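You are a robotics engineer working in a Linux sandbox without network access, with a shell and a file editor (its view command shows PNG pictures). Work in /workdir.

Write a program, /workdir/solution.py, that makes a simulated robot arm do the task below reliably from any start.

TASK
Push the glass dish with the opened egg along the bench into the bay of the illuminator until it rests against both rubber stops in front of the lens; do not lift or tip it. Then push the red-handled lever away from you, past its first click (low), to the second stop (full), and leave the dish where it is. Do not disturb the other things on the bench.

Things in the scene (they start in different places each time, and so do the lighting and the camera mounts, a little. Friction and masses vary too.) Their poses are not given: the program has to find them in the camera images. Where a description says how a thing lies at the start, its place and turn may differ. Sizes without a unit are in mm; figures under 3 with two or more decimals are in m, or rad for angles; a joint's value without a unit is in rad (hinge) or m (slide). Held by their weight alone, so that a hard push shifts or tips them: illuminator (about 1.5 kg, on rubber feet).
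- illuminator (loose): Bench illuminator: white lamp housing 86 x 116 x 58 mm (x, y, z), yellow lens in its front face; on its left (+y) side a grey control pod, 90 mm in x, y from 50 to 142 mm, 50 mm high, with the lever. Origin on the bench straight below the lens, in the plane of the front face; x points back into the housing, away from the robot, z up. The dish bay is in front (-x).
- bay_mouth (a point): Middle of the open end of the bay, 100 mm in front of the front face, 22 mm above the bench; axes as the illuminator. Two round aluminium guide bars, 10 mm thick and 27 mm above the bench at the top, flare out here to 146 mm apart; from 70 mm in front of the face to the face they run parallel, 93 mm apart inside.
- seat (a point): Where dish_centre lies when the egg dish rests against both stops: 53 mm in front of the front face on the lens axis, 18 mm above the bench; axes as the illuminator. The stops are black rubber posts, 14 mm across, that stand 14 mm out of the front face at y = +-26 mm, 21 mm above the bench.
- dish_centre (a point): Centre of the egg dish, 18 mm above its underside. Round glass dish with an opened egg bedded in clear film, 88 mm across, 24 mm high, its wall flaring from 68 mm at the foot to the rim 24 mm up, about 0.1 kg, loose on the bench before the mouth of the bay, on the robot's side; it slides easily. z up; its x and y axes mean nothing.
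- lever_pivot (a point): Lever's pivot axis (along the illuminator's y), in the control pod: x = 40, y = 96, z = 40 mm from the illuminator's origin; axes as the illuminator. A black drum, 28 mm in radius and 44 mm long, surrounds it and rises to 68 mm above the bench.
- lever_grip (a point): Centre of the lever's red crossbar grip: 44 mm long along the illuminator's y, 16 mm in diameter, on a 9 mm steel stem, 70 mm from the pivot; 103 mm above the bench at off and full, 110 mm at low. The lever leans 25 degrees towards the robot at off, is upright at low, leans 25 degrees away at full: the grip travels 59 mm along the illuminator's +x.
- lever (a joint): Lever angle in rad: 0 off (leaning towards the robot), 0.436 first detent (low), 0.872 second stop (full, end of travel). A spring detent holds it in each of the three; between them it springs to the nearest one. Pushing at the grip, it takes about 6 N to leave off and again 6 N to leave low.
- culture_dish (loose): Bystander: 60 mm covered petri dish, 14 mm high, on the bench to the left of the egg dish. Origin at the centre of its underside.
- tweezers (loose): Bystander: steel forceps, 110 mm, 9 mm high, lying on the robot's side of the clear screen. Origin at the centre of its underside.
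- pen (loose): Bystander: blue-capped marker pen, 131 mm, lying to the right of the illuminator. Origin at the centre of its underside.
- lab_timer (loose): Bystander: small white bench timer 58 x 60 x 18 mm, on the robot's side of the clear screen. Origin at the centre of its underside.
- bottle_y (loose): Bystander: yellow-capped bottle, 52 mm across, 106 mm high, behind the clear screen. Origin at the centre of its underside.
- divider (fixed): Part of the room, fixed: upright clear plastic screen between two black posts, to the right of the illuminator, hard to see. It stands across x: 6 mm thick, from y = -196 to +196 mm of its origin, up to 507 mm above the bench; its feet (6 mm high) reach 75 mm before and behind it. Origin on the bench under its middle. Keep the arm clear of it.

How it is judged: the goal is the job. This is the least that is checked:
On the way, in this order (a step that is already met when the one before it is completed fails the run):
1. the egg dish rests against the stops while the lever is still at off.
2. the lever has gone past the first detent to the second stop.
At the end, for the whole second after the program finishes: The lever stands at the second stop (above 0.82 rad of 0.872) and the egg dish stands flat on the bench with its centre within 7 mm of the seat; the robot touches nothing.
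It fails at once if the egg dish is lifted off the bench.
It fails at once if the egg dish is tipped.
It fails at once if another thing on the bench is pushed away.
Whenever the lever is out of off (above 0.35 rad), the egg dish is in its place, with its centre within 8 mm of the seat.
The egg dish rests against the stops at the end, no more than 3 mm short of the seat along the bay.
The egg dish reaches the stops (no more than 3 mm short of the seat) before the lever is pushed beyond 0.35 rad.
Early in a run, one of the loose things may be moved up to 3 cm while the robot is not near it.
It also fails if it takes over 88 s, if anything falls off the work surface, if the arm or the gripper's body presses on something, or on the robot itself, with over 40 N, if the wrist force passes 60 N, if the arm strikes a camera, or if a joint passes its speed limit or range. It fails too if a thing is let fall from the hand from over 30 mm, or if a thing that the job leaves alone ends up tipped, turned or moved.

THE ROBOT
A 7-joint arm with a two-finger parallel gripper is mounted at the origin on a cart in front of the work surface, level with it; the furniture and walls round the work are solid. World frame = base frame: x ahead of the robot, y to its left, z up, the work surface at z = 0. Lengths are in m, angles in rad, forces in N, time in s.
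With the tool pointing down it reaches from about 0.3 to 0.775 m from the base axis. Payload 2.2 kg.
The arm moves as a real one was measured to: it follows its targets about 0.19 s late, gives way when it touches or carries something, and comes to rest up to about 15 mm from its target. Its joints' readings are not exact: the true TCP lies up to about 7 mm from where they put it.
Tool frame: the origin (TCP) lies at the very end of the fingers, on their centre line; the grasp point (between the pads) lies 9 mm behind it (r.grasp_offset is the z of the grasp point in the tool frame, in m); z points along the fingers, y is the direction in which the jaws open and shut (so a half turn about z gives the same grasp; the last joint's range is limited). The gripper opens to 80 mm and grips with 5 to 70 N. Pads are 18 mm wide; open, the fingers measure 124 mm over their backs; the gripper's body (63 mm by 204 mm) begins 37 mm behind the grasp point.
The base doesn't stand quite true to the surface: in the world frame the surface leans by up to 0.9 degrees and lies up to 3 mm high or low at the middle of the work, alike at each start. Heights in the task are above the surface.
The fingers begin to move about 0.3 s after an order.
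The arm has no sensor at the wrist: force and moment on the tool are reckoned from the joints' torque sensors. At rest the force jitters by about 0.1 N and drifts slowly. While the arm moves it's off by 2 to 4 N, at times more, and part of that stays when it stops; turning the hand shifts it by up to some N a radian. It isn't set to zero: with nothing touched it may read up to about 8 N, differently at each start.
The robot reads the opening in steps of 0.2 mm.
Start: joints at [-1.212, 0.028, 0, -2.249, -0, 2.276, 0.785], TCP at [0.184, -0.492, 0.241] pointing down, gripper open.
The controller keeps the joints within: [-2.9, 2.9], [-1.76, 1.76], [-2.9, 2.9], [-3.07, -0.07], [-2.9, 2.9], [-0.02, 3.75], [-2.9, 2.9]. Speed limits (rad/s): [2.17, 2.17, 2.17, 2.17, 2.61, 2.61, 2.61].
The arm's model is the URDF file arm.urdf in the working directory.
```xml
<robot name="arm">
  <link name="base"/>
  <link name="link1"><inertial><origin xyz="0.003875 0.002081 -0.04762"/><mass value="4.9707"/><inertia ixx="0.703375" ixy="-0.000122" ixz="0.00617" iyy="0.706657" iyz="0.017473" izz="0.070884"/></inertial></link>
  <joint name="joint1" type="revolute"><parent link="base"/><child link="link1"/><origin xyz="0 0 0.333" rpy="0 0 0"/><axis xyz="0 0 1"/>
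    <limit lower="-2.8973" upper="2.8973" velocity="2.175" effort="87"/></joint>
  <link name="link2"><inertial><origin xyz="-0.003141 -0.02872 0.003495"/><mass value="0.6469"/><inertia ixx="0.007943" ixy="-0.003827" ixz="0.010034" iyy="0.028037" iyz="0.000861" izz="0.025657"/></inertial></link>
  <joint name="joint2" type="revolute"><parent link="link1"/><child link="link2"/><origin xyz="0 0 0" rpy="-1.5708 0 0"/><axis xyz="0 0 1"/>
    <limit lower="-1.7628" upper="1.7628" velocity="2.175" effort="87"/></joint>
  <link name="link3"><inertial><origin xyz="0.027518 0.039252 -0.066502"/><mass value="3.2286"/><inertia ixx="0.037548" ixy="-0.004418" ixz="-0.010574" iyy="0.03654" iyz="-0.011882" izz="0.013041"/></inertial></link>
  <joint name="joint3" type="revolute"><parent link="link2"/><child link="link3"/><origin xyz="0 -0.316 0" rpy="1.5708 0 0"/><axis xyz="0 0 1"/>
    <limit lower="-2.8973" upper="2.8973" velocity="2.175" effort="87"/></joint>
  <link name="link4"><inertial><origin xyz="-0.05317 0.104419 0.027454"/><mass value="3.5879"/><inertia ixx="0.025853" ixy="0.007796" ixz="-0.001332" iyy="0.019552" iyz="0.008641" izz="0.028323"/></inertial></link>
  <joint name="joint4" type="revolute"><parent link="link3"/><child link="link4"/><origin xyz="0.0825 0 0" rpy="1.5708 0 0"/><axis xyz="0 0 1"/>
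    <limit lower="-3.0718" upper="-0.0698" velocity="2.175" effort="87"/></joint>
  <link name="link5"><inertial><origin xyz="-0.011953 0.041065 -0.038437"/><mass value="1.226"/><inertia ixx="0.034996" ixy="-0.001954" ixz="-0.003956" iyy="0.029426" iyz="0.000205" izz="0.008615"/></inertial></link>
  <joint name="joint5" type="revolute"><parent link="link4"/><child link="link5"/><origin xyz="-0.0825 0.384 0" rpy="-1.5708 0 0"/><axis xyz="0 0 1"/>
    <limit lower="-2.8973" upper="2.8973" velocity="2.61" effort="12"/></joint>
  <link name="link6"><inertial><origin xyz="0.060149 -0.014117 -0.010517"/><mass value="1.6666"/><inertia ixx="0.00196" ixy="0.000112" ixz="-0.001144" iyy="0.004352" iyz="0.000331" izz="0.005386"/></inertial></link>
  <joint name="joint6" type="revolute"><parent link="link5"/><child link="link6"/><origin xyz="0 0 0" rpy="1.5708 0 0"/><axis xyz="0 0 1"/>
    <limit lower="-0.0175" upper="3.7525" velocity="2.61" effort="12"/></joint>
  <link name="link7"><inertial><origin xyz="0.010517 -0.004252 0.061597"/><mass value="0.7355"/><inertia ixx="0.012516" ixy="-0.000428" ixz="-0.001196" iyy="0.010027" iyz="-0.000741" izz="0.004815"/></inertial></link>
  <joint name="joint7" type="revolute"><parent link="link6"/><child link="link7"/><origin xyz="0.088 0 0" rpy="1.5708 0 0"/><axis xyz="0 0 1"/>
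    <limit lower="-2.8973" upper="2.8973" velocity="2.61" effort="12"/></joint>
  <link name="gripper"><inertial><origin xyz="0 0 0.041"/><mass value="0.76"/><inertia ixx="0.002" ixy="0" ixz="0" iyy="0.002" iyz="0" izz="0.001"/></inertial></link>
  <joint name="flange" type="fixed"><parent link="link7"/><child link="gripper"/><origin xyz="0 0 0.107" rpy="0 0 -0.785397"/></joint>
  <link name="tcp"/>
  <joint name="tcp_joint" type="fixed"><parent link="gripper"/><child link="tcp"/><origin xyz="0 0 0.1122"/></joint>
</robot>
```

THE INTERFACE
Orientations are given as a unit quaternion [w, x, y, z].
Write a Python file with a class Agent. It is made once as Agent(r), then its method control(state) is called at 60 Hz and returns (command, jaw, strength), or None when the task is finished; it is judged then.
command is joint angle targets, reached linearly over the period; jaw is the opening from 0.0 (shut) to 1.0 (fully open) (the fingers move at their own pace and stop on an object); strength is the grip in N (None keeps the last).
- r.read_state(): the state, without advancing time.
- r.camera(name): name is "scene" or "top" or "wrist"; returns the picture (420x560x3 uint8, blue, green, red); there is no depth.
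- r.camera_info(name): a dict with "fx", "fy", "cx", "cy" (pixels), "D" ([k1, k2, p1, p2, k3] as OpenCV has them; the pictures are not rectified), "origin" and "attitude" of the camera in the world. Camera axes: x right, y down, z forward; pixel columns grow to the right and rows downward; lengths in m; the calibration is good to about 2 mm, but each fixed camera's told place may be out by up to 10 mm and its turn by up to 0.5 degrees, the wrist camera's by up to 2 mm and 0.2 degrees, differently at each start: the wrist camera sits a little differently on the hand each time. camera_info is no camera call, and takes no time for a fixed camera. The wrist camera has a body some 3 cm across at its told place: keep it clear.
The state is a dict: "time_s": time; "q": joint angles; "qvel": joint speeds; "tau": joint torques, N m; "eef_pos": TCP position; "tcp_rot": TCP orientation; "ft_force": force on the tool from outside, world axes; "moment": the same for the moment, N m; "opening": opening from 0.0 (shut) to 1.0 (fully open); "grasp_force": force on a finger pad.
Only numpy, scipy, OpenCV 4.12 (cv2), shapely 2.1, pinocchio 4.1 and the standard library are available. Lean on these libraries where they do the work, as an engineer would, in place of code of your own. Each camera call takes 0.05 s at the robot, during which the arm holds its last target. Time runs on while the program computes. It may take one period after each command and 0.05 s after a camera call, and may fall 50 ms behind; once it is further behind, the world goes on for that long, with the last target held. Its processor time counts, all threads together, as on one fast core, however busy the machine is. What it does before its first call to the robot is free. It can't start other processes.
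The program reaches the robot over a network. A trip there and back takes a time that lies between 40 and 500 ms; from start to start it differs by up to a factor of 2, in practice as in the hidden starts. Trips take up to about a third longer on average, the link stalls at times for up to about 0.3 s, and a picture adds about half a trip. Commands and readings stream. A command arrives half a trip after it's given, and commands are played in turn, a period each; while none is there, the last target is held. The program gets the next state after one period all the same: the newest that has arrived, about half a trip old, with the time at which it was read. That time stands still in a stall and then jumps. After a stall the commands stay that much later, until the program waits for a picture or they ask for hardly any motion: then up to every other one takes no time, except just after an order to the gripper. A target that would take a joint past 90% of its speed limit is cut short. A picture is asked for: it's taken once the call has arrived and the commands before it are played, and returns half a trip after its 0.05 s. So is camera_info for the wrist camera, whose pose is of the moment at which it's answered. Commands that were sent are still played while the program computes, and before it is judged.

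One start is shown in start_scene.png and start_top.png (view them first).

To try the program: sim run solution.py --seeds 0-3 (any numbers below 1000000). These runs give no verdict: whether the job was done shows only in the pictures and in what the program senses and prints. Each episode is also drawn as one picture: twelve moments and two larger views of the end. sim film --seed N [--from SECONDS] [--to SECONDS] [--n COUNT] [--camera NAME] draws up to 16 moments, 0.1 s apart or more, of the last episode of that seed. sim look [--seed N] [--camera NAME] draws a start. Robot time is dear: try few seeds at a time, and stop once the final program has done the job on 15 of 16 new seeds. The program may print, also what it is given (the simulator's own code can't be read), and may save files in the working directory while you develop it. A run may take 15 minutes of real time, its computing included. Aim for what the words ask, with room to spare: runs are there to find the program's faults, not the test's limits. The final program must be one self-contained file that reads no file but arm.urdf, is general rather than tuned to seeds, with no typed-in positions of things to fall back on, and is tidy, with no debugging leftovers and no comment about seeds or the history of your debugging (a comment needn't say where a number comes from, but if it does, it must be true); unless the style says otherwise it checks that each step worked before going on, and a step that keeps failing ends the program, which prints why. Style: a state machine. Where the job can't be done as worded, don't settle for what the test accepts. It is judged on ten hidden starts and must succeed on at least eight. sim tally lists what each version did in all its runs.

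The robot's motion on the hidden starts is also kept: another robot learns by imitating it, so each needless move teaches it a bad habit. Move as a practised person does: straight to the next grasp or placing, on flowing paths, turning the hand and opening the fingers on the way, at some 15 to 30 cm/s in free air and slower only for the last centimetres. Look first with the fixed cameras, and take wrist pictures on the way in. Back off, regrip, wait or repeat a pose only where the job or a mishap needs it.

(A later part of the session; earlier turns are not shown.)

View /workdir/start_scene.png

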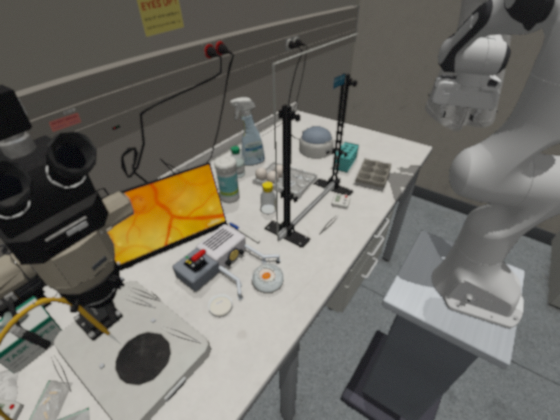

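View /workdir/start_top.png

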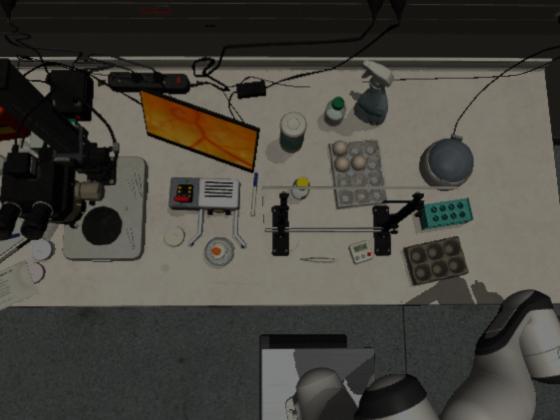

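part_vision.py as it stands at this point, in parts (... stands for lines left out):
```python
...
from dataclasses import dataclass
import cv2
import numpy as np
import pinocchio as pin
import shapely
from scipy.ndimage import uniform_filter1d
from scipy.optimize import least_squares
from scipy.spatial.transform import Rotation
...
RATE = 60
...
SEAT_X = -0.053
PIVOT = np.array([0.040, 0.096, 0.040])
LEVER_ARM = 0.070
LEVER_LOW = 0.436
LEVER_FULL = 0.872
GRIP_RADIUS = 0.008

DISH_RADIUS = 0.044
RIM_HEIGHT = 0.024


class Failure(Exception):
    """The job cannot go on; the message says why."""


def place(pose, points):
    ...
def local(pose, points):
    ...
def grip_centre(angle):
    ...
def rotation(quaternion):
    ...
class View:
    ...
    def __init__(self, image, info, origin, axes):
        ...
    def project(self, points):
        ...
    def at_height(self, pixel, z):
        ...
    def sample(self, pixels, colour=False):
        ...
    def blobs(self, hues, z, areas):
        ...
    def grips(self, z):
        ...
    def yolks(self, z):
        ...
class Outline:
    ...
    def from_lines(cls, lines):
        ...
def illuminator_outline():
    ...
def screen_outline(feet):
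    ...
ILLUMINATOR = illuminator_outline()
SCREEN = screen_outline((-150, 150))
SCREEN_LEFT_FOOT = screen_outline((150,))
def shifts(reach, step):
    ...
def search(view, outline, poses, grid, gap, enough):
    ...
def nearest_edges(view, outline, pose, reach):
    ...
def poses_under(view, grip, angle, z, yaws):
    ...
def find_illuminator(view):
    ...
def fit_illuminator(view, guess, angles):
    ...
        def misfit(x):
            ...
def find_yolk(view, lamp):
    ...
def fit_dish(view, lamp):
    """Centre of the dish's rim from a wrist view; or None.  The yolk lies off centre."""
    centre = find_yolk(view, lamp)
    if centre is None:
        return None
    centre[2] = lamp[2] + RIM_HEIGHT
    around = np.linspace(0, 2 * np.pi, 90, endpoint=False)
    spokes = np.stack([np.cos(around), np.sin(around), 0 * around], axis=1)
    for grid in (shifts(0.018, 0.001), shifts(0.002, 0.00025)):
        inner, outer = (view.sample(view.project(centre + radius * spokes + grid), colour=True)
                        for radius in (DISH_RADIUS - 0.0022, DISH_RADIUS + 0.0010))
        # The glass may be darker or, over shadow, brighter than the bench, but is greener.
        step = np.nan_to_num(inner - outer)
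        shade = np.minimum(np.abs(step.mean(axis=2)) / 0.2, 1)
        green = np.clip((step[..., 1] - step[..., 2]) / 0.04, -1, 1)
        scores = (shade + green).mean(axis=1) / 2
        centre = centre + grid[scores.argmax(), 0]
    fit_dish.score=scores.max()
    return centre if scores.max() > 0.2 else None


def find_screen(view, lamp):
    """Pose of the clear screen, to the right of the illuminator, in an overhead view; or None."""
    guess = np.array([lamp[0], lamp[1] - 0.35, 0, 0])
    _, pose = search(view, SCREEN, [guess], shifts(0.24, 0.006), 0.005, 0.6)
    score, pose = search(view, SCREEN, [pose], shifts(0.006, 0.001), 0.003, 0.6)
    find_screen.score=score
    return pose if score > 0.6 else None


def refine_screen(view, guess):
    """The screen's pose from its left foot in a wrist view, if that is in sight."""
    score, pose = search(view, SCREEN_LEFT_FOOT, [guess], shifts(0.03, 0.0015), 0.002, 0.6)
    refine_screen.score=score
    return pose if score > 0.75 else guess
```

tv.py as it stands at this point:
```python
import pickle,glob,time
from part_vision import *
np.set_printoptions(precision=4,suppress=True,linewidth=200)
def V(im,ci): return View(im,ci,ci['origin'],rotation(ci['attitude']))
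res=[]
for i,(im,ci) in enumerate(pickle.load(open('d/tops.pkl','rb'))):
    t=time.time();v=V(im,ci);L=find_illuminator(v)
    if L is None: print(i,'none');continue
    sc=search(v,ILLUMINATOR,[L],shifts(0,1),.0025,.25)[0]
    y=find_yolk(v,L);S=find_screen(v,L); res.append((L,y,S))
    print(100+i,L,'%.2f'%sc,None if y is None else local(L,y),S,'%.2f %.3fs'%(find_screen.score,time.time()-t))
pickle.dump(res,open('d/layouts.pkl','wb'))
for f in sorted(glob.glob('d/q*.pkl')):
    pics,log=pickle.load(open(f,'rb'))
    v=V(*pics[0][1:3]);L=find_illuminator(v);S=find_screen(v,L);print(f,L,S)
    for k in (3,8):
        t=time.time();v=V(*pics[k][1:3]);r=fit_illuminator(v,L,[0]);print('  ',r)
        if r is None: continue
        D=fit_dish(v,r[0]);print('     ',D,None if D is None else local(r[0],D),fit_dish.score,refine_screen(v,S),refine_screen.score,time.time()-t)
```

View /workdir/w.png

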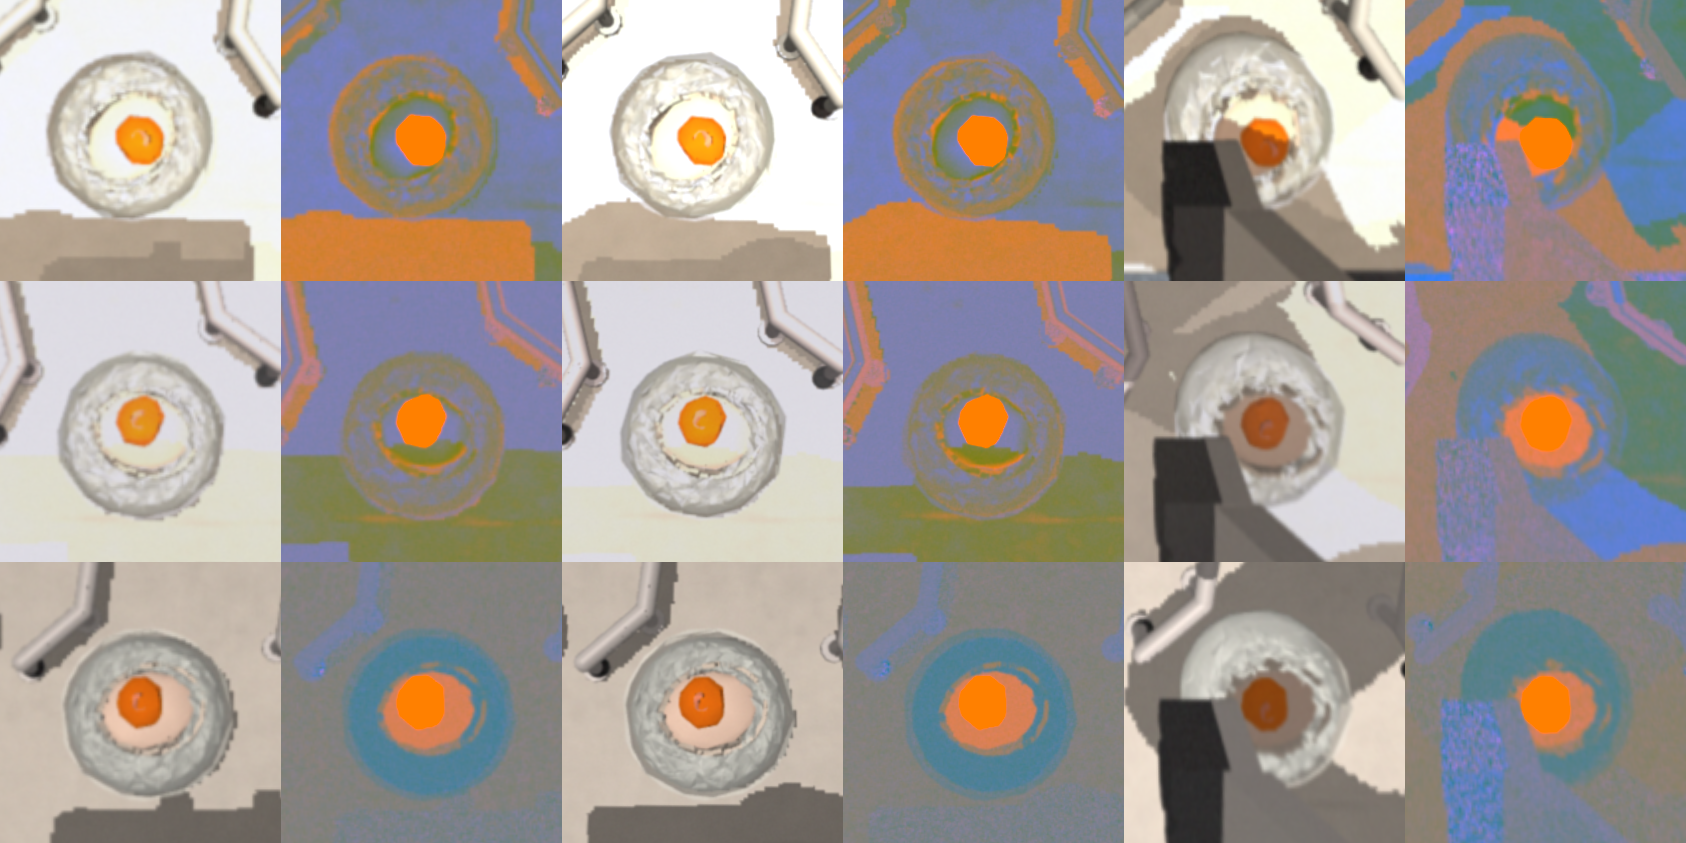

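```bash
cd /workdir; python - <<'E'
s=open('/workdir/part_vision.py').read()
a=s.index('    for grid in (shifts(0.018'); b=s.index('def find_screen')
s=s[:a]+'''    for grid in (shifts(0.012, 0.001), shifts(0.001, 0.00025)):
        inner, outer = (view.sample(view.project(centre + radius * spokes + grid), colour=True)
                        for radius in (FILM_RADIUS - 0.0012, FILM_RADIUS + 0.0012))
        # The film is darker than the lit bench but brighter than shadow: any change counts.
        step = np.nan_to_num(inner - outer)
        shade = step.mean(axis=2)
        tint = np.linalg.norm(step - shade[..., None], axis=2)
        scores = np.tanh(np.hypot(shade / 0.2, tint / 0.06)).mean(axis=1)
        centre = centre + grid[scores.argmax(), 0]
    return centre if scores.max() > 0.35 else None


'''+s[b:]
s=s.replace("DISH_RADIUS = 0.044\n","DISH_RADIUS = 0.044\nFILM_RADIUS = 0.0418        # the glass hardly shows; the outline seen is that of the film\n")
s=s.replace("    find_screen.score=score\n","").replace("    refine_screen.score=score\n","")
open('/workdir/part_vision.py','w').write(s)
E
cat > part_motion.py <<'E'


# ---------------------------------------------------------------- motion

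def hand_axes(yaw, pitch):
    """Tool orientation: fingers down, the wrist camera on the side that `yaw` points to."""
    return Rotation.from_euler("ZYX", [yaw, -pitch, np.pi]).as_matrix()


def hand_pose(lamp, point, yaw=0.0, pitch=0.0):
    """World hand pose from one given in the illuminator's frame."""
    return np.append(place(lamp, point), [lamp[3] + yaw, pitch])


def trajectory(start, legs, blend=0.3):
    """Hand poses, one per period, along straight legs (pose, speed) with rounded corners."""
    poses = np.array([start] + [pose for pose, _ in legs])
    steps = np.diff(poses, axis=0)
    durations = np.maximum(np.linalg.norm(steps[:, :3], axis=1) / [speed for _, speed in legs],
                           np.abs(steps[:, 3:]).max(axis=1) / TURN_SPEED)
    times = np.append(0, np.cumsum(durations + 1e-6))
    clock = np.arange(-0.75 * blend, times[-1] + 0.75 * blend + 1 / RATE, 1 / RATE)
    path = np.stack([np.interp(clock, times, column) for column in poses.T], axis=1)
    for window in (blend, blend / 2):
        path = uniform_filter1d(path, int(window * RATE) | 1, axis=0, mode="nearest")
    return path


class Arm:
    """Turns hand poses into joint targets that allow for the joints' dry friction."""

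    FRICTION = np.array([1.2, 0.8, 0.8, 0.6, 0.88, 0.8, 0.33])
    JOINT_STIFFNESS = np.diag([40.0, 30, 50, 25, 35, 25, 10])
    FLANGE_STIFFNESS = np.diag([750.0, 750, 750, 15, 15, 15])
    SOLVED_JOINTS = [0, 1, 3, 4, 5, 6]      # joint 3 stays put, which keeps the elbow up

    def __init__(self):
        self.model = pin.buildModelFromUrdf("arm.urdf")
        self.data = self.model.createData()
        self.q = self.pose = self.target = None
        self.sliding = np.zeros(7)          # each joint's last direction, from -1 to 1

    def start_at(self, state):
        axes = rotation(state["tcp_rot"])
        self.q = self.target = np.array(state["q"])
        self.pose = np.append(state["eef_pos"], [np.arctan2(axes[1, 0], axes[0, 0]), 0])

    def jacobian(self, q, frame):
        return pin.computeFrameJacobian(self.model, self.data, q, self.model.getFrameId(frame),
                                        pin.LOCAL_WORLD_ALIGNED)

    def step_to(self, pose):
        """Joint target for a hand pose close to the last one."""
        q, axes = self.q.copy(), hand_axes(*pose[3:])
        for _ in range(3):
            pin.framesForwardKinematics(self.model, self.data, q)
            tcp = self.data.oMf[self.model.getFrameId("tcp")]
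            error = np.append(pose[:3] - tcp.translation, pin.log3(axes @ tcp.rotation.T))
            jacobian = self.jacobian(q, "tcp")[:, self.SOLVED_JOINTS]
            q[self.SOLVED_JOINTS] += np.linalg.solve(jacobian, error)
        if (np.any(q < self.model.lowerPositionLimit + 0.03)
                or np.any(q > self.model.upperPositionLimit - 0.03)
                or np.any(np.abs(q - self.q) * RATE > self.model.velocityLimit)):
            raise Failure(f"the hand cannot reach {pose[:3].round(3)}")
        self.sliding = np.clip(self.sliding + (q - self.q) / 0.008, -1, 1)
        flange = self.jacobian(q, "gripper")
        stiffness = self.JOINT_STIFFNESS + flange.T @ self.FLANGE_STIFFNESS @ flange
        self.q, self.pose = q, pose
        self.target = q + np.linalg.solve(stiffness, self.FRICTION * self.sliding)
        return self.target


# ---------------------------------------------------------------- planning

def screen_clearance(screen, poses):
    """Least horizontal distance between the gripper's body, at these hand poses, and the screen."""
    obstacle = shapely.box(-0.005, -0.196, 0.005, 0.196) | shapely.box(-0.03, -0.175, 0.03, 0.175)
    body = [[x * 0.0315, y * 0.102, 0] for x, y in ((1, 1), (1, -1), (-1, -1), (-1, 1))]
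    corners = np.array([local(screen, place(pose[:4], body))[:, :2] for pose in poses])
    return shapely.distance(shapely.polygons(corners), obstacle).min()


def slide_path(lamp, dish, turn):
    """Hand poses that steer the dish, cradled by both fingertips, from `dish` to the seat.

    The hand is turned by `turn` from the bay's axis as far as the cradle allows: a little in
    the open, fully once the guide bars hold the dish.
    """
    start = local(lamp, dish)[:2]
    seat = np.array([SEAT_X, 0])
    if start[0] < THROAT_X - 0.01:
        u = np.linspace(0, 1, 12)[:, None]
        bend = np.array([THROAT_X + 0.3 * (start[0] - THROAT_X), 0])
        centres = (1 - u) ** 2 * start + 2 * u * (1 - u) * bend + u ** 2 * [THROAT_X, 0]
        centres = np.vstack([centres, np.linspace(centres[-1], seat, 5)[1:]])
        dx, dy = np.gradient(centres, axis=0).T
        courses = np.arctan2(dy, dx)
    else:
        centres = np.linspace([min(start[0], SEAT_X - 0.003), 0], seat, 5)
        courses = np.zeros(5)
    slack = np.interp(centres[:, 0], [THROAT_X - 0.025, THROAT_X], np.radians([14, 30]))
    yaws = np.clip(turn, courses - slack, courses + slack)
    tips = centres - CRADLE * np.stack([np.cos(yaws), np.sin(yaws)], axis=1)
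    return [hand_pose(lamp, [*tip, SLIDE_HEIGHT], yaw) for tip, yaw in zip(tips, yaws)]


def plan_slide(lamp, dish, screen):
    """The slide with the least turn of the hand that keeps its body well clear of the screen."""
    options = []
    for turn in np.radians(np.arange(0, -27, -2)):
        path = slide_path(lamp, dish, turn)
        options.append((screen_clearance(screen, path), path))
        if options[-1][0] > 0.025:
            break
    clearance, path = max(options, key=lambda option: option[0])
    if clearance < 0.006:
        raise Failure("there is no room for the hand between the bay and the screen")
    return path


def ahead(pose, distance, yaw=None, up=0.0):
    """A hand pose moved along its own heading, or along `yaw`, and upward."""
    yaw = pose[3] if yaw is None else yaw
    return pose + [distance * np.cos(yaw), distance * np.sin(yaw), up, 0, 0]


def lever_pose(lamp, angle):
    """Hand pose with the fingertips' front faces on the grip at this lever angle."""
    grip_in_tool = [FINGER_HALF_WIDTH + GRIP_RADIUS, 0, -0.011]
    tip = grip_centre(angle) - hand_axes(0, LEVER_PITCH) @ grip_in_tool
    return hand_pose(lamp, tip, pitch=LEVER_PITCH)


def look_pose(lamp):
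    """Hand pose above and behind the dish from which the wrist camera sees dish and lever."""
    pose = hand_pose(lamp, [-0.19, 0.01, LOOK_HEIGHT], pitch=LOOK_PITCH)
    pose[0] = max(pose[0], TUCKED_RADIUS - 0.02)
    return pose


def transit(start, goal):
    """Legs that swing the hand round close to the base, on the robot's side of the screen."""
    controls = np.array([start[:3], [TUCKED_RADIUS + 0.02, start[1] / 2, start[2] + 0.02],
                         [TUCKED_RADIUS, 0, start[2] + 0.02], goal[:3]])
    legs = []
    for u in np.linspace(0, 1, 25)[1:]:
        weights = np.array([(1 - u) ** 3, 3 * u * (1 - u) ** 2, 3 * u ** 2 * (1 - u), u ** 3])
        yaw = start[3] + (goal[3] - start[3]) * u
        pitch = np.interp(u, [0.65, 1], [start[4], goal[4]])
        legs.append((np.append(weights @ controls, [yaw, pitch]), TRAVEL_SPEED))
    return legs


# ---------------------------------------------------------------- state machine

class Agent:
    """Each state is a generator that yields joint targets and returns the next state."""

    def __init__(self, r):
        self.r = r
        self.arm = Arm()
        self.state = None
        self.jaw = 1.0
        self.mount = self.wrist_info = None
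        self.lamp = self.dish = self.screen = self.lever = None
        self.tries = {}
        self.program = self.run()

    def control(self, state):
        self.state = state
        target = next(self.program, None)
        return None if target is None else (target, self.jaw, None)

    def run(self):
        self.arm.start_at(self.state)
        step = self.survey
        try:
            while step is not None:
                name = step.__name__
                self.tries[name] = self.tries.get(name, 0) + 1
                if self.tries[name] > MAX_TRIES:
                    raise Failure(f"step '{name}' did not work in {MAX_TRIES} tries")
                step = yield from step()
            print("Done: the dish rests against the stops and the lever is at full.")
        except Failure as failure:
            print(f"Stopped: {failure}.")

    # Helpers

    def move(self, legs, blend=0.3):
        for pose in trajectory(self.arm.pose, legs, blend):
            yield self.arm.step_to(pose)

    def hold(self, seconds):
        for _ in range(round(seconds * RATE)):
            yield self.arm.target

    def wrist_view(self):
        """A wrist picture, taken once the lagging arm has caught up with its target."""
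        yield from self.hold(0.2)
        image = self.r.camera("wrist")
        self.state = self.r.read_state()
        axes = rotation(self.state["tcp_rot"])
        offset, turn = self.mount
        return View(image, self.wrist_info, self.state["eef_pos"] + axes @ offset, axes @ turn)

    def observe(self, angles):
        """Measure the illuminator, its lever and the dish with the wrist camera."""
        for _ in range(MAX_TRIES):
            view = yield from self.wrist_view()
            fit = fit_illuminator(view, self.lamp, angles)
            dish = None if fit is None else fit_dish(view, fit[0])
            if dish is not None:
                (self.lamp, self.lever), self.dish = fit, dish
                return view
        raise Failure("the wrist camera cannot make out the "
                      + ("illuminator" if fit is None else "egg dish"))

    def dish_seated(self):
        x, y, _ = local(self.lamp, self.dish)
        return SEAT_X - x < 0.0025 and abs(y) < 0.006

    # States

    def survey(self):
        """Find the illuminator and the screen from above, and the wrist camera's mount."""
        info = self.r.camera_info("top")
        view = View(self.r.camera("top"), info, np.array(info["origin"]), rotation(info["attitude"]))
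        self.lamp = find_illuminator(view)
        self.screen = None if self.lamp is None else find_screen(view, self.lamp)
        if self.screen is None:
            yield from self.hold(0.3)
            return self.survey
        self.wrist_info = info = self.r.camera_info("wrist")
        state = self.r.read_state()
        to_tool = rotation(state["tcp_rot"]).T
        self.mount = (to_tool @ (info["origin"] - state["eef_pos"]),
                      to_tool @ rotation(info["attitude"]))
        return self.approach

    def approach(self):
        """Swing over to the bay and measure everything from close by."""
        legs = transit(self.arm.pose, look_pose(self.lamp))
        if screen_clearance(self.screen, [pose for pose, _ in legs]) < 0.02:
            raise Failure("the way to the bay is too close to the screen")
        self.jaw = SLIDE_GAP / JAW_RANGE
        yield from self.move(legs, blend=0.4)
        view = yield from self.observe([0])
        self.screen = refine_screen(view, self.screen)
        return self.slide

    def slide(self):
        """Come down behind the dish and push it along the bay until the stops halt it."""
        path = plan_slide(self.lamp, self.dish, self.screen)
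        self.jaw = SLIDE_GAP / JAW_RANGE
        legs = [(ahead(path[0], -0.020, up=0.035), TRAVEL_SPEED),
                (ahead(path[0], -0.014), 0.10)]
        legs += [(pose, SLIDE_SPEED) for pose in path[:-1]]
        legs += [(ahead(path[-1], PRESS, self.lamp[3]), SEAT_SPEED)]
        yield from self.move(legs)
        yield from self.hold(1.0)
        return self.to_lever

    def to_lever(self):
        """Lift the hand off the dish, bring it before the grip, and check the dish from there."""
        clear = ahead(self.arm.pose, -PRESS - 0.008, self.lamp[3])
        before = ahead(lever_pose(self.lamp, 0), -0.02)
        above = ahead(clear, 0, up=0.05)
        yield from self.move([(clear, 0.06), (above, 0.2)] )
        return None
E
cat > consts.txt <<'E'
THROAT_X = -0.072           # the guide bars hold the dish once its centre is past this

# The hand.
JAW_RANGE = 0.080
FINGER_HALF_WIDTH = 0.009
SLIDE_GAP = 0.030           # opening that cradles the dish's rim between the fingertips
LEVER_GAP = 0.018           # opening that lets the lever's stem pass between them
SLIDE_HEIGHT = 0.012        # fingertips halfway between the bench and the rim
CRADLE = FINGER_HALF_WIDTH + np.sqrt(DISH_RADIUS ** 2 - (SLIDE_GAP / 2) ** 2)   # TCP to dish centre
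PRESS = 0.004               # how far the target runs on past the seat; the arm gives way
LOOK_HEIGHT = 0.21
LOOK_PITCH = 0.48
LEVER_PITCH = 0.2
TUCKED_RADIUS = 0.34

TRAVEL_SPEED = 0.28
SLIDE_SPEED = 0.06
SEAT_SPEED = 0.025
LEVER_SPEED = 0.06
TURN_SPEED = 0.9
MAX_TRIES = 3
E
cat > build.sh <<'E'
python - <<'P'
v=open('part_vision.py').read()
v=v.replace("RIM_HEIGHT = 0.024\n","RIM_HEIGHT = 0.024\n"+open('consts.txt').read())
open('solution.py','w').write(v+open('part_motion.py').read())
P
E
sh build.sh; cat > tp.py <<'E'
import pickle
from solution import *
np.set_printoptions(precision=3,suppress=True,linewidth=200)
st=dict(q=[-1.212, 0.028, 0, -2.249, -0, 2.276, 0.785],eef_pos=[.1846,-.4919,.242],tcp_rot=[4.76653173e-04,8.22021868e-01,-5.69455298e-01,6.95833171e-04])
for i,(L,y,S) in enumerate(pickle.load(open('d/layouts.pkl','rb'))):
    a=Arm();a.start_at(st);legs=transit(a.pose,look_pose(L));T=trajectory(a.pose,legs,.4)
    try:
        Q=np.array([a.step_to(p) for p in T]);ql=a.q
        ax=hand_axes(*a.pose[3:]);v=View.__new__(View);v.origin=a.pose[:3]+ax@[.0774,.0075,-.093];v.axes=ax@np.array([[0,-.9351,-.3545],[1,0,0],[0,-.3545,.9351]]);v.focal=293.4;v.centre=np.array([280,213.8])
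        px=v.project(place(L,[grip_centre(0),[.074,0,.058],[-.175,0,.02]]))[:,1]
        p=plan_slide(L,y,S);Q2=np.array([a.step_to(x) for x in trajectory(a.pose,[(x,.1) for x in p]+[(lever_pose(L,0),.1),(lever_pose(L,1),.1)])])
        print(100+i,'T%.1f q4 %.2f %.2f %.2f v %.2f'%(len(T)/60,Q[:,3].min(),Q2[:,3].min(),Q2[:,3].max(),np.abs(np.diff(Q,axis=0)).max()*60),px.round(),'clr %.3f'%screen_clearance(S,T),'| straight %.3f plan %.3f'%(screen_clearance(S,slide_path(L,y,0)),screen_clearance(S,p)),np.degrees([p[0][3]-L[3],p[-1][3]-L[3]]).round(), 'lever %.3f'%screen_clearance(S,[lever_pose(L,0)]))
    except Failure as e: print(100+i,e)
E
python tp.py
```

```text
100 T3.3 q4 -3.00 -2.94 -2.07 v 1.37 [ 95.  58. 310.] clr 0.058 | straight 0.061 plan 0.061 [-7.  0.] lever 0.139
101 T3.6 q4 -2.91 -2.72 -1.93 v 1.24 [ 87.  52. 303.] clr 0.046 | straight 0.090 plan 0.090 [0. 0.] lever 0.132
102 T3.4 q4 -2.97 -2.88 -1.84 v 1.43 [ 37.  11. 259.] clr 0.058 | straight 0.021 plan 0.025 [ 0. -4.] lever 0.121
103 T3.5 q4 -2.87 -2.70 -1.66 v 1.27 [ 37.  11. 259.] clr 0.040 | straight 0.019 plan 0.026 [-8. -8.] lever 0.118
104 T3.6 q4 -2.89 -2.63 -1.74 v 1.13 [ 37.  11. 259.] clr 0.040 | straight 0.076 plan 0.076 [0. 0.] lever 0.132
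105 T3.5 q4 -2.95 -2.83 -1.79 v 1.40 [ 37.  11. 259.] clr 0.054 | straight 0.042 plan 0.042 [0. 0.] lever 0.141
106 the hand cannot reach [0.327 0.119 0.226]
107 T3.7 q4 -2.86 -2.56 -1.68 v 1.09 [ 37.  11. 259.] clr 0.034 | straight 0.071 plan 0.071 [0. 0.] lever 0.130
108 T3.6 q4 -2.91 -2.71 -1.79 v 1.22 [ 44.  17. 266.] clr 0.046 | straight 0.070 plan 0.070 [0. 0.] lever 0.138
109 T3.4 q4 -2.89 -2.75 -1.71 v 1.38 [ 37.  11. 259.] clr 0.044 | straight 0.010 plan 0.026 [-14. -14.] lever 0.111
110 T3.6 q4 -2.88 -2.68 -1.66 v 1.20 [ 37.  11. 259.] clr 0.045 | straight 0.044 plan 0.044 [-1.  0.] lever 0.137
111 T3.4 q4 -2.92 -2.81 -1.76 v 1.45 [ 37.  11. 259.] clr 0.049 | straight 0.004 plan 0.026 [ -2. -16.] lever 0.107
112 T3.7 q4 -2.83 -2.48 -1.57 v 1.03 [ 37.  11. 259.] clr 0.028 | straight 0.071 plan 0.071 [0. 0.] lever 0.143
113 T3.4 q4 -2.92 -2.80 -1.76 v 1.42 [ 37.  11. 259.] clr 0.050 | straight 0.009 plan 0.025 [-10. -10.] lever 0.108
114 T3.5 q4 -2.91 -2.74 -1.81 v 1.24 [ 43.  16. 264.] clr 0.044 | straight 0.062 plan 0.062 [16.  0.] lever 0.125
115 T3.5 q4 -2.90 -2.76 -1.69 v 1.38 [ 37.  11. 259.] clr 0.047 | straight 0.018 plan 0.018 [19.  0.] lever 0.131
116 T3.7 q4 -2.90 -2.67 -1.92 v 1.13 [102.  64. 316.] clr 0.047 | straight 0.120 plan 0.120 [0. 0.] lever 0.151
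117 T3.5 q4 -2.94 -2.80 -1.91 v 1.31 [ 62.  32. 281.] clr 0.052 | straight 0.059 plan 0.059 [-16.   0.] lever 0.120
118 T3.5 q4 -2.85 -2.64 -1.59 v 1.18 [ 37.  11. 259.] clr 0.038 | straight 0.029 plan 0.029 [-1.  0.] lever 0.128
119 T3.5 q4 -2.83 -2.61 -1.54 v 1.19 [ 37.  11. 259.] clr 0.028 | straight 0.013 plan 0.026 [-18. -18.] lever 0.119
120 T3.4 q4 -2.87 -2.74 -1.64 v 1.42 [ 37.  11. 259.] clr 0.028 | straight 0.000 plan 0.006 [ -2. -20.] lever 0.113
121 T3.6 q4 -2.89 -2.66 -1.68 v 1.17 [ 37.  11. 259.] clr 0.044 | straight 0.061 plan 0.061 [4. 0.] lever 0.147
122 T3.4 q4 -2.99 -2.94 -1.88 v 1.23 [ 37.  11. 259.] clr 0.060 | straight 0.033 plan 0.033 [0. 0.] lever 0.137
123 T3.5 q4 -2.85 -2.67 -1.62 v 1.26 [ 37.  11. 259.] clr 0.034 | straight 0.010 plan 0.028 [-18. -18.] lever 0.112
124 T3.6 q4 -2.91 -2.72 -1.94 v 1.22 [103.  65. 317.] clr 0.050 | straight 0.107 plan 0.107 [-2.  0.] lever 0.156
125 T3.8 q4 -2.84 -2.48 -1.62 v 1.05 [ 37.  11. 259.] clr 0.032 | straight 0.083 plan 0.083 [0. 0.] lever 0.138
126 T3.5 q4 -2.89 -2.71 -1.71 v 1.23 [ 37.  11. 259.] clr 0.045 | straight 0.043 plan 0.043 [0. 0.] lever 0.133
127 T3.5 q4 -2.93 -2.77 -1.89 v 1.27 [ 73.  40. 290.] clr 0.053 | straight 0.078 plan 0.078 [0. 0.] lever 0.143
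128 T3.7 q4 -2.82 -2.47 -1.56 v 1.04 [ 37.  11. 259.] clr 0.020 | straight 0.049 plan 0.049 [0. 0.] lever 0.127
129 T3.6 q4 -2.86 -2.63 -1.62 v 1.17 [ 37.  11. 259.] clr 0.037 | straight 0.032 plan 0.032 [-11.   0.] lever 0.127
130 T3.5 q4 -2.89 -2.71 -1.73 v 1.25 [ 37.  11. 259.] clr 0.039 | straight 0.029 plan 0.029 [0. 0.] lever 0.111
131 T3.5 q4 -2.91 -2.78 -1.72 v 1.39 [ 37.  11. 259.] clr 0.048 | straight 0.031 plan 0.031 [-4.  0.] lever 0.134
132 T3.4 q4 -2.95 -2.84 -1.80 v 1.44 [ 37.  11. 259.] clr 0.054 | straight 0.021 plan 0.026 [-6. -6.] lever 0.122
133 T3.4 q4 -2.97 -2.88 -1.86 v 1.44 [ 37.  11. 259.] clr 0.057 | straight 0.024 plan 0.027 [-2. -2.] lever 0.117
134 T3.5 q4 -2.95 -2.82 -1.89 v 1.35 [ 56.  26. 276.] clr 0.052 | straight 0.054 plan 0.054 [3. 0.] lever 0.128
135 T3.7 q4 -2.89 -2.61 -1.73 v 1.10 [ 41.  14. 262.] clr 0.042 | straight 0.087 plan 0.087 [-14.   0.] lever 0.146
136 T3.3 q4 -3.00 -2.94 -1.89 v 1.26 [ 37.  11. 259.] clr 0.060 | straight 0.018 plan 0.025 [-10. -10.] lever 0.121
137 T3.5 q4 -2.93 -2.80 -1.77 v 1.38 [ 37.  11. 259.] clr 0.052 | straight 0.032 plan 0.032 [0. 0.] lever 0.128
138 T3.7 q4 -2.82 -2.51 -1.42 v 1.00 [ 37.  11. 259.] clr 0.033 | straight 0.066 plan 0.066 [0. 0.] lever 0.166
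139 T3.6 q4 -2.86 -2.62 -1.56 v 1.12 [ 37.  11. 259.] clr 0.042 | straight 0.057 plan 0.057 [11.  0.] lever 0.155
```

```bash
cd /workdir; python - <<'E'
s=open('part_motion.py').read()
a=s.index('def screen_clearance');b=s.index('def slide_path')
s=s[:a]+'''def screen_clearance(screen, poses):
    """Least horizontal distance from the gripper's body and camera, at these poses, to the screen."""
    pane, posts = shapely.box(-0.004, -0.196, 0.004, 0.196), shapely.box(-0.022, -0.168, 0.03, 0.168)
    hand = shapely.box(-0.0315, -0.102, 0.0315, 0.102) | shapely.box(0, -0.025, 0.095, 0.025)
    corners = shapely.get_coordinates(shapely.force_3d(hand), include_z=True)
    hands = shapely.polygons([local(screen, place(pose[:4], corners))[:, :2] for pose in poses])
    return shapely.distance(hands, pane | posts).min()


'''+s[b:]
s=s.replace("np.radians([14, 30])","np.radians([17, 30])")
a=s.index('def look_pose');b=s.index('    legs = []\n    for u in')
s=s[:a]+'''def look_pose(lamp):
    """Hand pose above and behind the dish from which the wrist camera sees dish and lever."""
    for back in np.arange(0.19, 0.05, -0.005):
        pose = hand_pose(lamp, [-back, 0.01, LOOK_HEIGHT], pitch=LOOK_PITCH - 3 * (0.19 - back))
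        if np.hypot(*pose[:2]) > LOOK_RADIUS:
            break
    return pose


def transit(start, goal):
    """Legs that swing the hand round close to the base, on the robot's side of the screen."""
    height = start[2] + 0.025
    controls = np.array([start[:3], [TUCKED_RADIUS + 0.04, start[1] / 2, height],
                         [TUCKED_RADIUS - 0.02, goal[1] / 2, height], goal[:3]])
'''+s[b:]
s=s.replace("[0.65, 1]","[0.7, 1]")
a=s.index("        yield from self.hold(1.0)")
s=s[:a]+'''        return self.seat

    def seat(self):
        """Feel that the stops hold the dish; if they do not yet, press on a little."""
        yield from self.come_to_rest()
        along = [np.cos(self.lamp[3]), np.sin(self.lamp[3]), 0]
        held_back = (self.arm.pose[:3] - self.state["eef_pos"]) @ along
        print("held", held_back)
        if held_back > 0.0015:
            return self.to_lever
        yield from self.move([(ahead(self.arm.pose, PRESS, self.lamp[3]), SEAT_SPEED)])
        return self.seat

    def to_lever(self):
        """Take the hand off the dish and up to the grip, and check the dish from there."""
        clear = ahead(self.arm.pose, -PRESS - 0.010, self.lamp[3])
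        before = ahead(lever_pose(self.lamp, 0), -0.018)
        legs = [(clear, 0.06), (ahead(clear, 0, up=0.06), 0.2), (before, 0.2)]
        for i, target in enumerate(self.move(legs)):
            if i == RATE // 2:
                self.jaw = LEVER_GAP / JAW_RANGE
            yield target
        yield from self.observe([0])
        print("dish", local(self.lamp, self.dish))
        return self.switch

    def switch(self):
        """Push the grip level through both clicks, draw back, and check the result."""
        first, last = lever_pose(self.lamp, 0), lever_pose(self.lamp, LEVER_FULL - 0.03)
        legs = [(ahead(first, -0.005), LEVER_SPEED), (last, LEVER_SPEED)]
        yield from self.move(legs)
        yield from self.hold(0.2)
        yield from self.move([(ahead(last, -0.015), 0.1), (ahead(last, -0.04, up=0.05), 0.2)])
        yield from self.observe([LEVER_FULL, LEVER_LOW, 0])
        print("dish", local(self.lamp, self.dish), self.lever)
        return None
'''
s=s.replace('''    def wrist_view(self):''','''    def come_to_rest(self):
        """Hold until the readings, which arrive late, show the arm at rest."""
        end = self.state["time_s"] + self.delay
        while self.state["time_s"] < end or np.abs(self.state["qvel"]).max() > 0.015:
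            if self.state["time_s"] > end + 2:
                raise Failure("the arm does not come to rest")
            yield self.arm.target

    def wrist_view(self):''')
s=s.replace('''        self.wrist_info = info = self.r.camera_info("wrist")
        state = self.r.read_state()
''','''        asked = self.r.read_state()["time_s"]
        self.wrist_info = info = self.r.camera_info("wrist")
        state = self.r.read_state()
        self.delay = state["time_s"] - asked + ARM_LAG
''').replace("self.mount = self.wrist_info = None","self.mount = self.wrist_info = self.delay = None")
open('part_motion.py','w').write(s)
s=open('consts.txt').read()
s=s.replace("LOOK_HEIGHT = 0.21\nLOOK_PITCH = 0.48","LOOK_HEIGHT = 0.225\nLOOK_PITCH = 0.5\nLOOK_RADIUS = 0.40          # any nearer to the base and the elbow runs out of travel")+"ARM_LAG = 0.19\n"
open('consts.txt','w').write(s)
E
sh build.sh; python tp.py
cat > dbg_tail.py <<'E'

import pickle, os
_Base = Agent
class _R:
    def __init__(s, r): s.r=r; s.pics=[]
    def __getattr__(s,n): return getattr(s.r,n)
    def camera(s,n):
        im=s.r.camera(n); s.pics.append((n,im,s.r.camera_info(n) if n!='wrist' else None,s.r.read_state())); return im
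class Agent(_Base):
    def __init__(s,r):
        super().__init__(_R(r)); s.log=[]; s.obs=[]; np.set_printoptions(precision=4,suppress=True)
    def observe(s,*a):
        v=yield from super().observe(*a)
        s.obs.append((len(s.r.pics)-1,s.lamp,s.lever,s.dish)); print('%.1f lamp'%s.state['time_s'],s.lamp,'lever %.3f'%s.lever,'dish',local(s.lamp,s.dish)); return v
    def control(s,st):
        o=super().control(st); s.log.append((st,s.arm.pose.copy(),s.arm.target.copy(),dict(s.tries)))
        if o is None:
            name='%05d'%(int(abs(s.r.pics[0][2]['origin'][0])*1e8)%100000); print('log',name,s.tries,'screen',s.screen)
            pickle.dump(dict(log=s.log,pics=s.r.pics,obs=s.obs,mount=s.mount,info=s.wrist_info,screen=s.screen),open(f'/workdir/d/r{name}.pkl','wb'))
        return o
E
echo 'cat solution.py dbg_tail.py > dbg.py' >> build.sh; sh build.sh
```

```text
100 T3.4 q4 -2.89 -2.90 -2.07 v 0.91 [ 73.  28. 280.] clr 0.039 | straight 0.072 plan 0.072 [-4.  0.] lever 0.139
101 T3.6 q4 -2.87 -2.80 -1.93 v 1.40 [ 54.  29. 262.] clr 0.050 | straight 0.100 plan 0.100 [0. 0.] lever 0.132
102 T3.4 q4 -2.92 -2.89 -1.84 v 1.47 [ 54.  29. 262.] clr 0.038 | straight 0.022 plan 0.026 [-3. -4.] lever 0.121
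103 T3.5 q4 -2.82 -2.70 -1.66 v 1.55 [ 54.  29. 262.] clr 0.021 | straight 0.019 plan 0.026 [-8. -8.] lever 0.119
104 T3.6 q4 -2.84 -2.63 -1.74 v 1.31 [ 54.  29. 262.] clr 0.038 | straight 0.077 plan 0.077 [0. 0.] lever 0.133
105 T3.5 q4 -2.88 -2.84 -1.79 v 1.55 [ 54.  29. 262.] clr 0.036 | straight 0.042 plan 0.042 [0. 0.] lever 0.141
106 T3.4 q4 -2.89 -2.90 -2.14 v 0.94 [ 78.  29. 283.] clr 0.035 | straight 0.043 plan 0.043 [0. 0.] lever 0.127
107 T3.7 q4 -2.83 -2.56 -1.68 v 1.25 [ 54.  29. 262.] clr 0.033 | straight 0.072 plan 0.072 [0. 0.] lever 0.131
108 T3.6 q4 -2.84 -2.73 -1.79 v 1.44 [ 54.  29. 262.] clr 0.041 | straight 0.070 plan 0.070 [0. 0.] lever 0.138
109 T3.4 q4 -2.82 -2.76 -1.71 v 1.59 [ 54.  29. 262.] clr 0.023 | straight 0.010 plan 0.027 [-14. -14.] lever 0.111
110 T3.6 q4 -2.82 -2.68 -1.66 v 1.49 [ 54.  29. 262.] clr 0.030 | straight 0.045 plan 0.045 [0. 0.] lever 0.137
111 T3.4 q4 -2.86 -2.82 -1.76 v 1.57 [ 54.  29. 262.] clr 0.026 | straight 0.004 plan 0.026 [ -5. -16.] lever 0.107
112 T3.7 q4 -2.82 -2.49 -1.57 v 1.17 [ 54.  29. 262.] clr 0.027 | straight 0.072 plan 0.072 [0. 0.] lever 0.143
113 T3.4 q4 -2.85 -2.80 -1.76 v 1.59 [ 54.  29. 262.] clr 0.030 | straight 0.010 plan 0.026 [-10. -10.] lever 0.108
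114 T3.5 q4 -2.84 -2.75 -1.81 v 1.45 [ 54.  29. 262.] clr 0.041 | straight 0.066 plan 0.066 [13.  0.] lever 0.125
115 T3.5 q4 -2.82 -2.77 -1.69 v 1.57 [ 54.  29. 262.] clr 0.024 | straight 0.023 plan 0.023 [16.  0.] lever 0.131
116 T3.7 q4 -2.87 -2.74 -1.92 v 1.30 [ 54.  29. 262.] clr 0.056 | straight 0.128 plan 0.128 [0. 0.] lever 0.151
117 T3.5 q4 -2.89 -2.85 -1.91 v 1.52 [ 54.  29. 262.] clr 0.048 | straight 0.069 plan 0.069 [-13.   0.] lever 0.120
118 T3.5 q4 -2.81 -2.65 -1.59 v 1.50 [ 54.  29. 262.] clr 0.020 | straight 0.029 plan 0.029 [0. 0.] lever 0.128
119 T3.5 q4 -2.80 -2.62 -1.54 v 1.50 [ 54.  29. 262.] clr 0.009 | straight 0.013 plan 0.026 [-18. -18.] lever 0.120
120 T3.4 q4 -2.81 -2.75 -1.64 v 1.54 [ 54.  29. 262.] clr 0.010 | straight 0.000 plan 0.014 [ -5. -26.] lever 0.113
121 T3.6 q4 -2.83 -2.66 -1.68 v 1.43 [ 54.  29. 262.] clr 0.034 | straight 0.062 plan 0.062 [1. 0.] lever 0.147
122 T3.4 q4 -2.96 -2.96 -1.88 v 1.31 [ 54.  29. 262.] clr 0.036 | straight 0.033 plan 0.033 [0. 0.] lever 0.137
123 T3.5 q4 -2.81 -2.67 -1.62 v 1.55 [ 54.  29. 262.] clr 0.014 | straight 0.010 plan 0.028 [-18. -18.] lever 0.113
124 T3.6 q4 -2.88 -2.82 -1.94 v 1.39 [ 54.  29. 262.] clr 0.054 | straight 0.115 plan 0.115 [0. 0.] lever 0.156
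125 T3.8 q4 -2.82 -2.49 -1.62 v 1.13 [ 54.  29. 262.] clr 0.034 | straight 0.084 plan 0.084 [0. 0.] lever 0.138
126 T3.5 q4 -2.83 -2.71 -1.71 v 1.51 [ 54.  29. 262.] clr 0.032 | straight 0.044 plan 0.044 [0. 0.] lever 0.133
127 T3.5 q4 -2.88 -2.83 -1.89 v 1.49 [ 54.  29. 262.] clr 0.050 | straight 0.083 plan 0.083 [0. 0.] lever 0.143
128 T3.7 q4 -2.81 -2.47 -1.56 v 1.20 [ 54.  29. 262.] clr 0.020 | straight 0.049 plan 0.049 [0. 0.] lever 0.127
129 T3.6 q4 -2.82 -2.64 -1.62 v 1.47 [ 54.  29. 262.] clr 0.022 | straight 0.032 plan 0.032 [-8.  0.] lever 0.128
130 T3.5 q4 -2.82 -2.71 -1.73 v 1.51 [ 54.  29. 262.] clr 0.028 | straight 0.029 plan 0.029 [0. 0.] lever 0.111
131 T3.5 q4 -2.84 -2.78 -1.72 v 1.56 [ 54.  29. 262.] clr 0.026 | straight 0.031 plan 0.031 [-1.  0.] lever 0.134
132 T3.4 q4 -2.89 -2.85 -1.80 v 1.53 [ 54.  29. 262.] clr 0.034 | straight 0.021 plan 0.027 [-6. -6.] lever 0.122
133 T3.4 q4 -2.92 -2.89 -1.86 v 1.51 [ 54.  29. 262.] clr 0.039 | straight 0.024 plan 0.027 [-2. -2.] lever 0.117
134 T3.5 q4 -2.90 -2.86 -1.89 v 1.54 [ 54.  29. 262.] clr 0.043 | straight 0.058 plan 0.058 [0. 0.] lever 0.128
135 T3.7 q4 -2.84 -2.62 -1.73 v 1.29 [ 54.  29. 262.] clr 0.041 | straight 0.088 plan 0.088 [-11.   0.] lever 0.146
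136 T3.4 q4 -2.97 -2.96 -1.89 v 1.32 [ 54.  29. 262.] clr 0.036 | straight 0.018 plan 0.026 [-10. -10.] lever 0.121
137 T3.5 q4 -2.86 -2.81 -1.77 v 1.57 [ 54.  29. 262.] clr 0.035 | straight 0.032 plan 0.032 [0. 0.] lever 0.128
138 T3.7 q4 -2.81 -2.51 -1.42 v 1.33 [ 54.  29. 262.] clr 0.018 | straight 0.066 plan 0.066 [0. 0.] lever 0.166
139 T3.6 q4 -2.82 -2.62 -1.56 v 1.44 [ 54.  29. 262.] clr 0.025 | straight 0.057 plan 0.057 [8. 0.] lever 0.155
```

```bash
cd /workdir; python - <<'E'
s=open('part_motion.py').read()
a=s.index('def look_pose');b=s.index('def transit')
s=s[:a]+'''def look_pose(lamp, screen):
    """Hand pose above and behind the dish from which the wrist camera sees dish and lever."""
    for extra in sorted(np.arange(-0.12, 0.07, 0.005), key=abs):
        pose = hand_pose(lamp, [-0.19 - extra, 0.01, LOOK_HEIGHT], pitch=LOOK_PITCH + 2.6 * extra)
        if np.hypot(*pose[:2]) > LOOK_RADIUS and pose[0] < screen[0] - 0.125:
            return pose
    raise Failure("there is no place for the hand to look at the bay from")


'''+s[b:]
s=s.replace("look_pose(self.lamp)","look_pose(self.lamp, self.screen)").replace("[TUCKED_RADIUS + 0.04, start[1] / 2","[TUCKED_RADIUS + 0.02, start[1] / 2").replace("[TUCKED_RADIUS - 0.02, goal[1] / 2","[TUCKED_RADIUS - 0.03, goal[1] / 2")
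s=s.replace("for pose, _ in legs]) < 0.02","for pose, _ in legs]) < 0.01")
open('part_motion.py','w').write(s)
E
sh build.sh; sed -i 's/look_pose(L)/look_pose(L,S)/' tp.py; python tp.py | cut -c1-75; sim run dbg.py --seeds 101,120 || sim run dbg.py --seeds 101
```

```text
100 T3.4 q4 -2.90 -2.90 -2.07 v 0.97 [ 78.  34. 284.] clr 0.049 | straight 
101 T3.5 q4 -2.89 -2.80 -1.93 v 1.41 [ 54.  29. 262.] clr 0.060 | straight 
102 T3.4 q4 -2.92 -2.89 -1.84 v 1.47 [ 54.  29. 262.] clr 0.046 | straight 
103 T3.5 q4 -2.85 -2.71 -1.66 v 1.61 [ 53.  29. 260.] clr 0.030 | straight 
104 T3.6 q4 -2.86 -2.63 -1.74 v 1.31 [ 54.  29. 262.] clr 0.046 | straight 
105 T3.5 q4 -2.88 -2.84 -1.79 v 1.54 [ 54.  29. 262.] clr 0.044 | straight 
106 T3.3 q4 -2.91 -2.91 -2.14 v 1.02 [ 84.  37. 288.] clr 0.041 | straight 
107 T3.6 q4 -2.86 -2.56 -1.68 v 1.24 [ 54.  29. 262.] clr 0.041 | straight 
108 T3.6 q4 -2.87 -2.73 -1.79 v 1.44 [ 54.  29. 262.] clr 0.049 | straight 
109 T3.4 q4 -2.84 -2.76 -1.71 v 1.59 [ 54.  29. 262.] clr 0.030 | straight 
110 T3.5 q4 -2.85 -2.68 -1.66 v 1.49 [ 54.  29. 262.] clr 0.038 | straight 
111 T3.4 q4 -2.87 -2.82 -1.76 v 1.57 [ 54.  29. 262.] clr 0.033 | straight 
112 T3.7 q4 -2.85 -2.49 -1.57 v 1.19 [ 53.  29. 260.] clr 0.037 | straight 
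113 T3.4 q4 -2.86 -2.80 -1.76 v 1.59 [ 54.  29. 262.] clr 0.037 | straight 
114 T3.5 q4 -2.87 -2.75 -1.81 v 1.45 [ 54.  29. 262.] clr 0.049 | straight 
115 T3.5 q4 -2.85 -2.77 -1.69 v 1.56 [ 54.  29. 262.] clr 0.032 | straight 
116 T3.6 q4 -2.89 -2.74 -1.92 v 1.30 [ 54.  29. 262.] clr 0.066 | straight 
117 T3.5 q4 -2.90 -2.85 -1.91 v 1.52 [ 54.  29. 262.] clr 0.057 | straight 
118 T3.5 q4 -2.85 -2.68 -1.59 v 1.67 [ 51.  30. 256.] clr 0.033 | straight 
119 T3.5 q4 -2.85 -2.69 -1.54 v 1.88 [ 47.  32. 247.] clr 0.031 | straight 
120 T3.4 q4 -2.90 -2.82 -1.64 v 2.17 [ 48.  31. 249.] clr 0.031 | straight 
121 T3.6 q4 -2.86 -2.66 -1.68 v 1.43 [ 54.  29. 262.] clr 0.042 | straight 
122 T3.4 q4 -2.96 -2.95 -1.88 v 1.33 [ 54.  29. 262.] clr 0.045 | straight 
123 T3.5 q4 -2.85 -2.72 -1.62 v 1.79 [ 50.  30. 254.] clr 0.030 | straight 
124 T3.6 q4 -2.90 -2.82 -1.94 v 1.40 [ 54.  29. 262.] clr 0.064 | straight 
125 T3.7 q4 -2.85 -2.49 -1.62 v 1.13 [ 54.  29. 262.] clr 0.042 | straight 
126 T3.5 q4 -2.86 -2.71 -1.71 v 1.51 [ 54.  29. 262.] clr 0.040 | straight 
127 T3.5 q4 -2.89 -2.83 -1.89 v 1.50 [ 54.  29. 262.] clr 0.059 | straight 
128 T3.7 q4 -2.85 -2.49 -1.56 v 1.33 [ 49.  30. 251.] clr 0.037 | straight 
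129 T3.5 q4 -2.85 -2.65 -1.62 v 1.51 [ 53.  29. 260.] clr 0.031 | straight 
130 T3.5 q4 -2.85 -2.71 -1.73 v 1.51 [ 54.  29. 262.] clr 0.035 | straight 
131 T3.5 q4 -2.85 -2.79 -1.72 v 1.56 [ 54.  29. 262.] clr 0.034 | straight 
132 T3.4 q4 -2.89 -2.85 -1.80 v 1.53 [ 54.  29. 262.] clr 0.041 | straight 
133 T3.4 q4 -2.92 -2.89 -1.86 v 1.51 [ 54.  29. 262.] clr 0.047 | straight 
134 T3.5 q4 -2.91 -2.86 -1.89 v 1.54 [ 54.  29. 262.] clr 0.053 | straight 
135 T3.7 q4 -2.87 -2.62 -1.73 v 1.29 [ 54.  29. 262.] clr 0.049 | straight 
136 T3.3 q4 -2.97 -2.96 -1.89 v 1.33 [ 54.  29. 262.] clr 0.044 | straight 
137 T3.5 q4 -2.87 -2.81 -1.77 v 1.57 [ 54.  29. 262.] clr 0.043 | straight 
138 T3.7 q4 -2.85 -2.57 -1.42 v 1.58 [ 49.  30. 251.] clr 0.035 | straight 
139 T3.6 q4 -2.85 -2.62 -1.56 v 1.43 [ 54.  29. 262.] clr 0.033 | straight 
seed 101: ran (16.67 s, 0.15 s of it while the program computed)
  peaks (forces smoothed over 0.04 s; joint_speed as a share of its limit): {'wrist_N': 11.21, 'joint_speed': 0.61}
  printed:
    5.2 lamp [ 0.4702  0.289   0.0043 -0.0025] lever -0.009 dish [-0.1165  0.009   0.024 ]
    held 0.0029310046661607234
    11.6 lamp [ 0.47    0.2849  0.0044 -0.0012] lever 0.006 dish [-0.0488  0.0026  0.024 ]
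    dish [-0.0488  0.0026  0.024 ]
    15.2 lamp [ 0.4678  0.2802  0.0065 -0.0097] lever 0.863 dish [-0.0501  0.0025  0.024 ]
    dish [-0.0501  0.0025  0.024 ] 0.8631232205815516
    Done: the dish rests against the stops and the lever is at full.
    log 74289 {'survey': 1, 'approach': 1, 'slide': 1, 'seat': 1, 'to_lever': 1, 'switch': 1} screen [ 0.4945 -0.0438  0.      0.    ]
seed 120: ran (16.35 s, 0.13 s of it while the program computed)
  peaks (forces smoothed over 0.04 s; joint_speed as a share of its limit): {'wrist_N': 10.7, 'joint_speed': 0.72}
  printed:
    5.1 lamp [0.5832 0.2613 0.0036 0.1589] lever -0.009 dish [-0.1227  0.0018  0.024 ]
    held 0.003326730358501642
    11.1 lamp [0.5846 0.2573 0.0034 0.165 ] lever 0.005 dish [-0.0491  0.0022  0.024 ]
    dish [-0.0491  0.0022  0.024 ]
    14.8 lamp [0.5802 0.2525 0.0033 0.1523] lever 0.868 dish [-0.0496  0.0013  0.024 ]
    dish [-0.0496  0.0013  0.024 ] 0.8675198145226777
    Done: the dish rests against the stops and the lever is at full.
    log 08573 {'survey': 1, 'approach': 1, 'slide': 1, 'seat': 1, 'to_lever': 1, 'switch': 1} screen [ 0.4942 -0.0439  0.      0.    ]
seed 101 drawn, picture: /workdir/pics/film_11_101.png
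seed 120 drawn, picture: /workdir/pics/film_11_120.png
2 run
```

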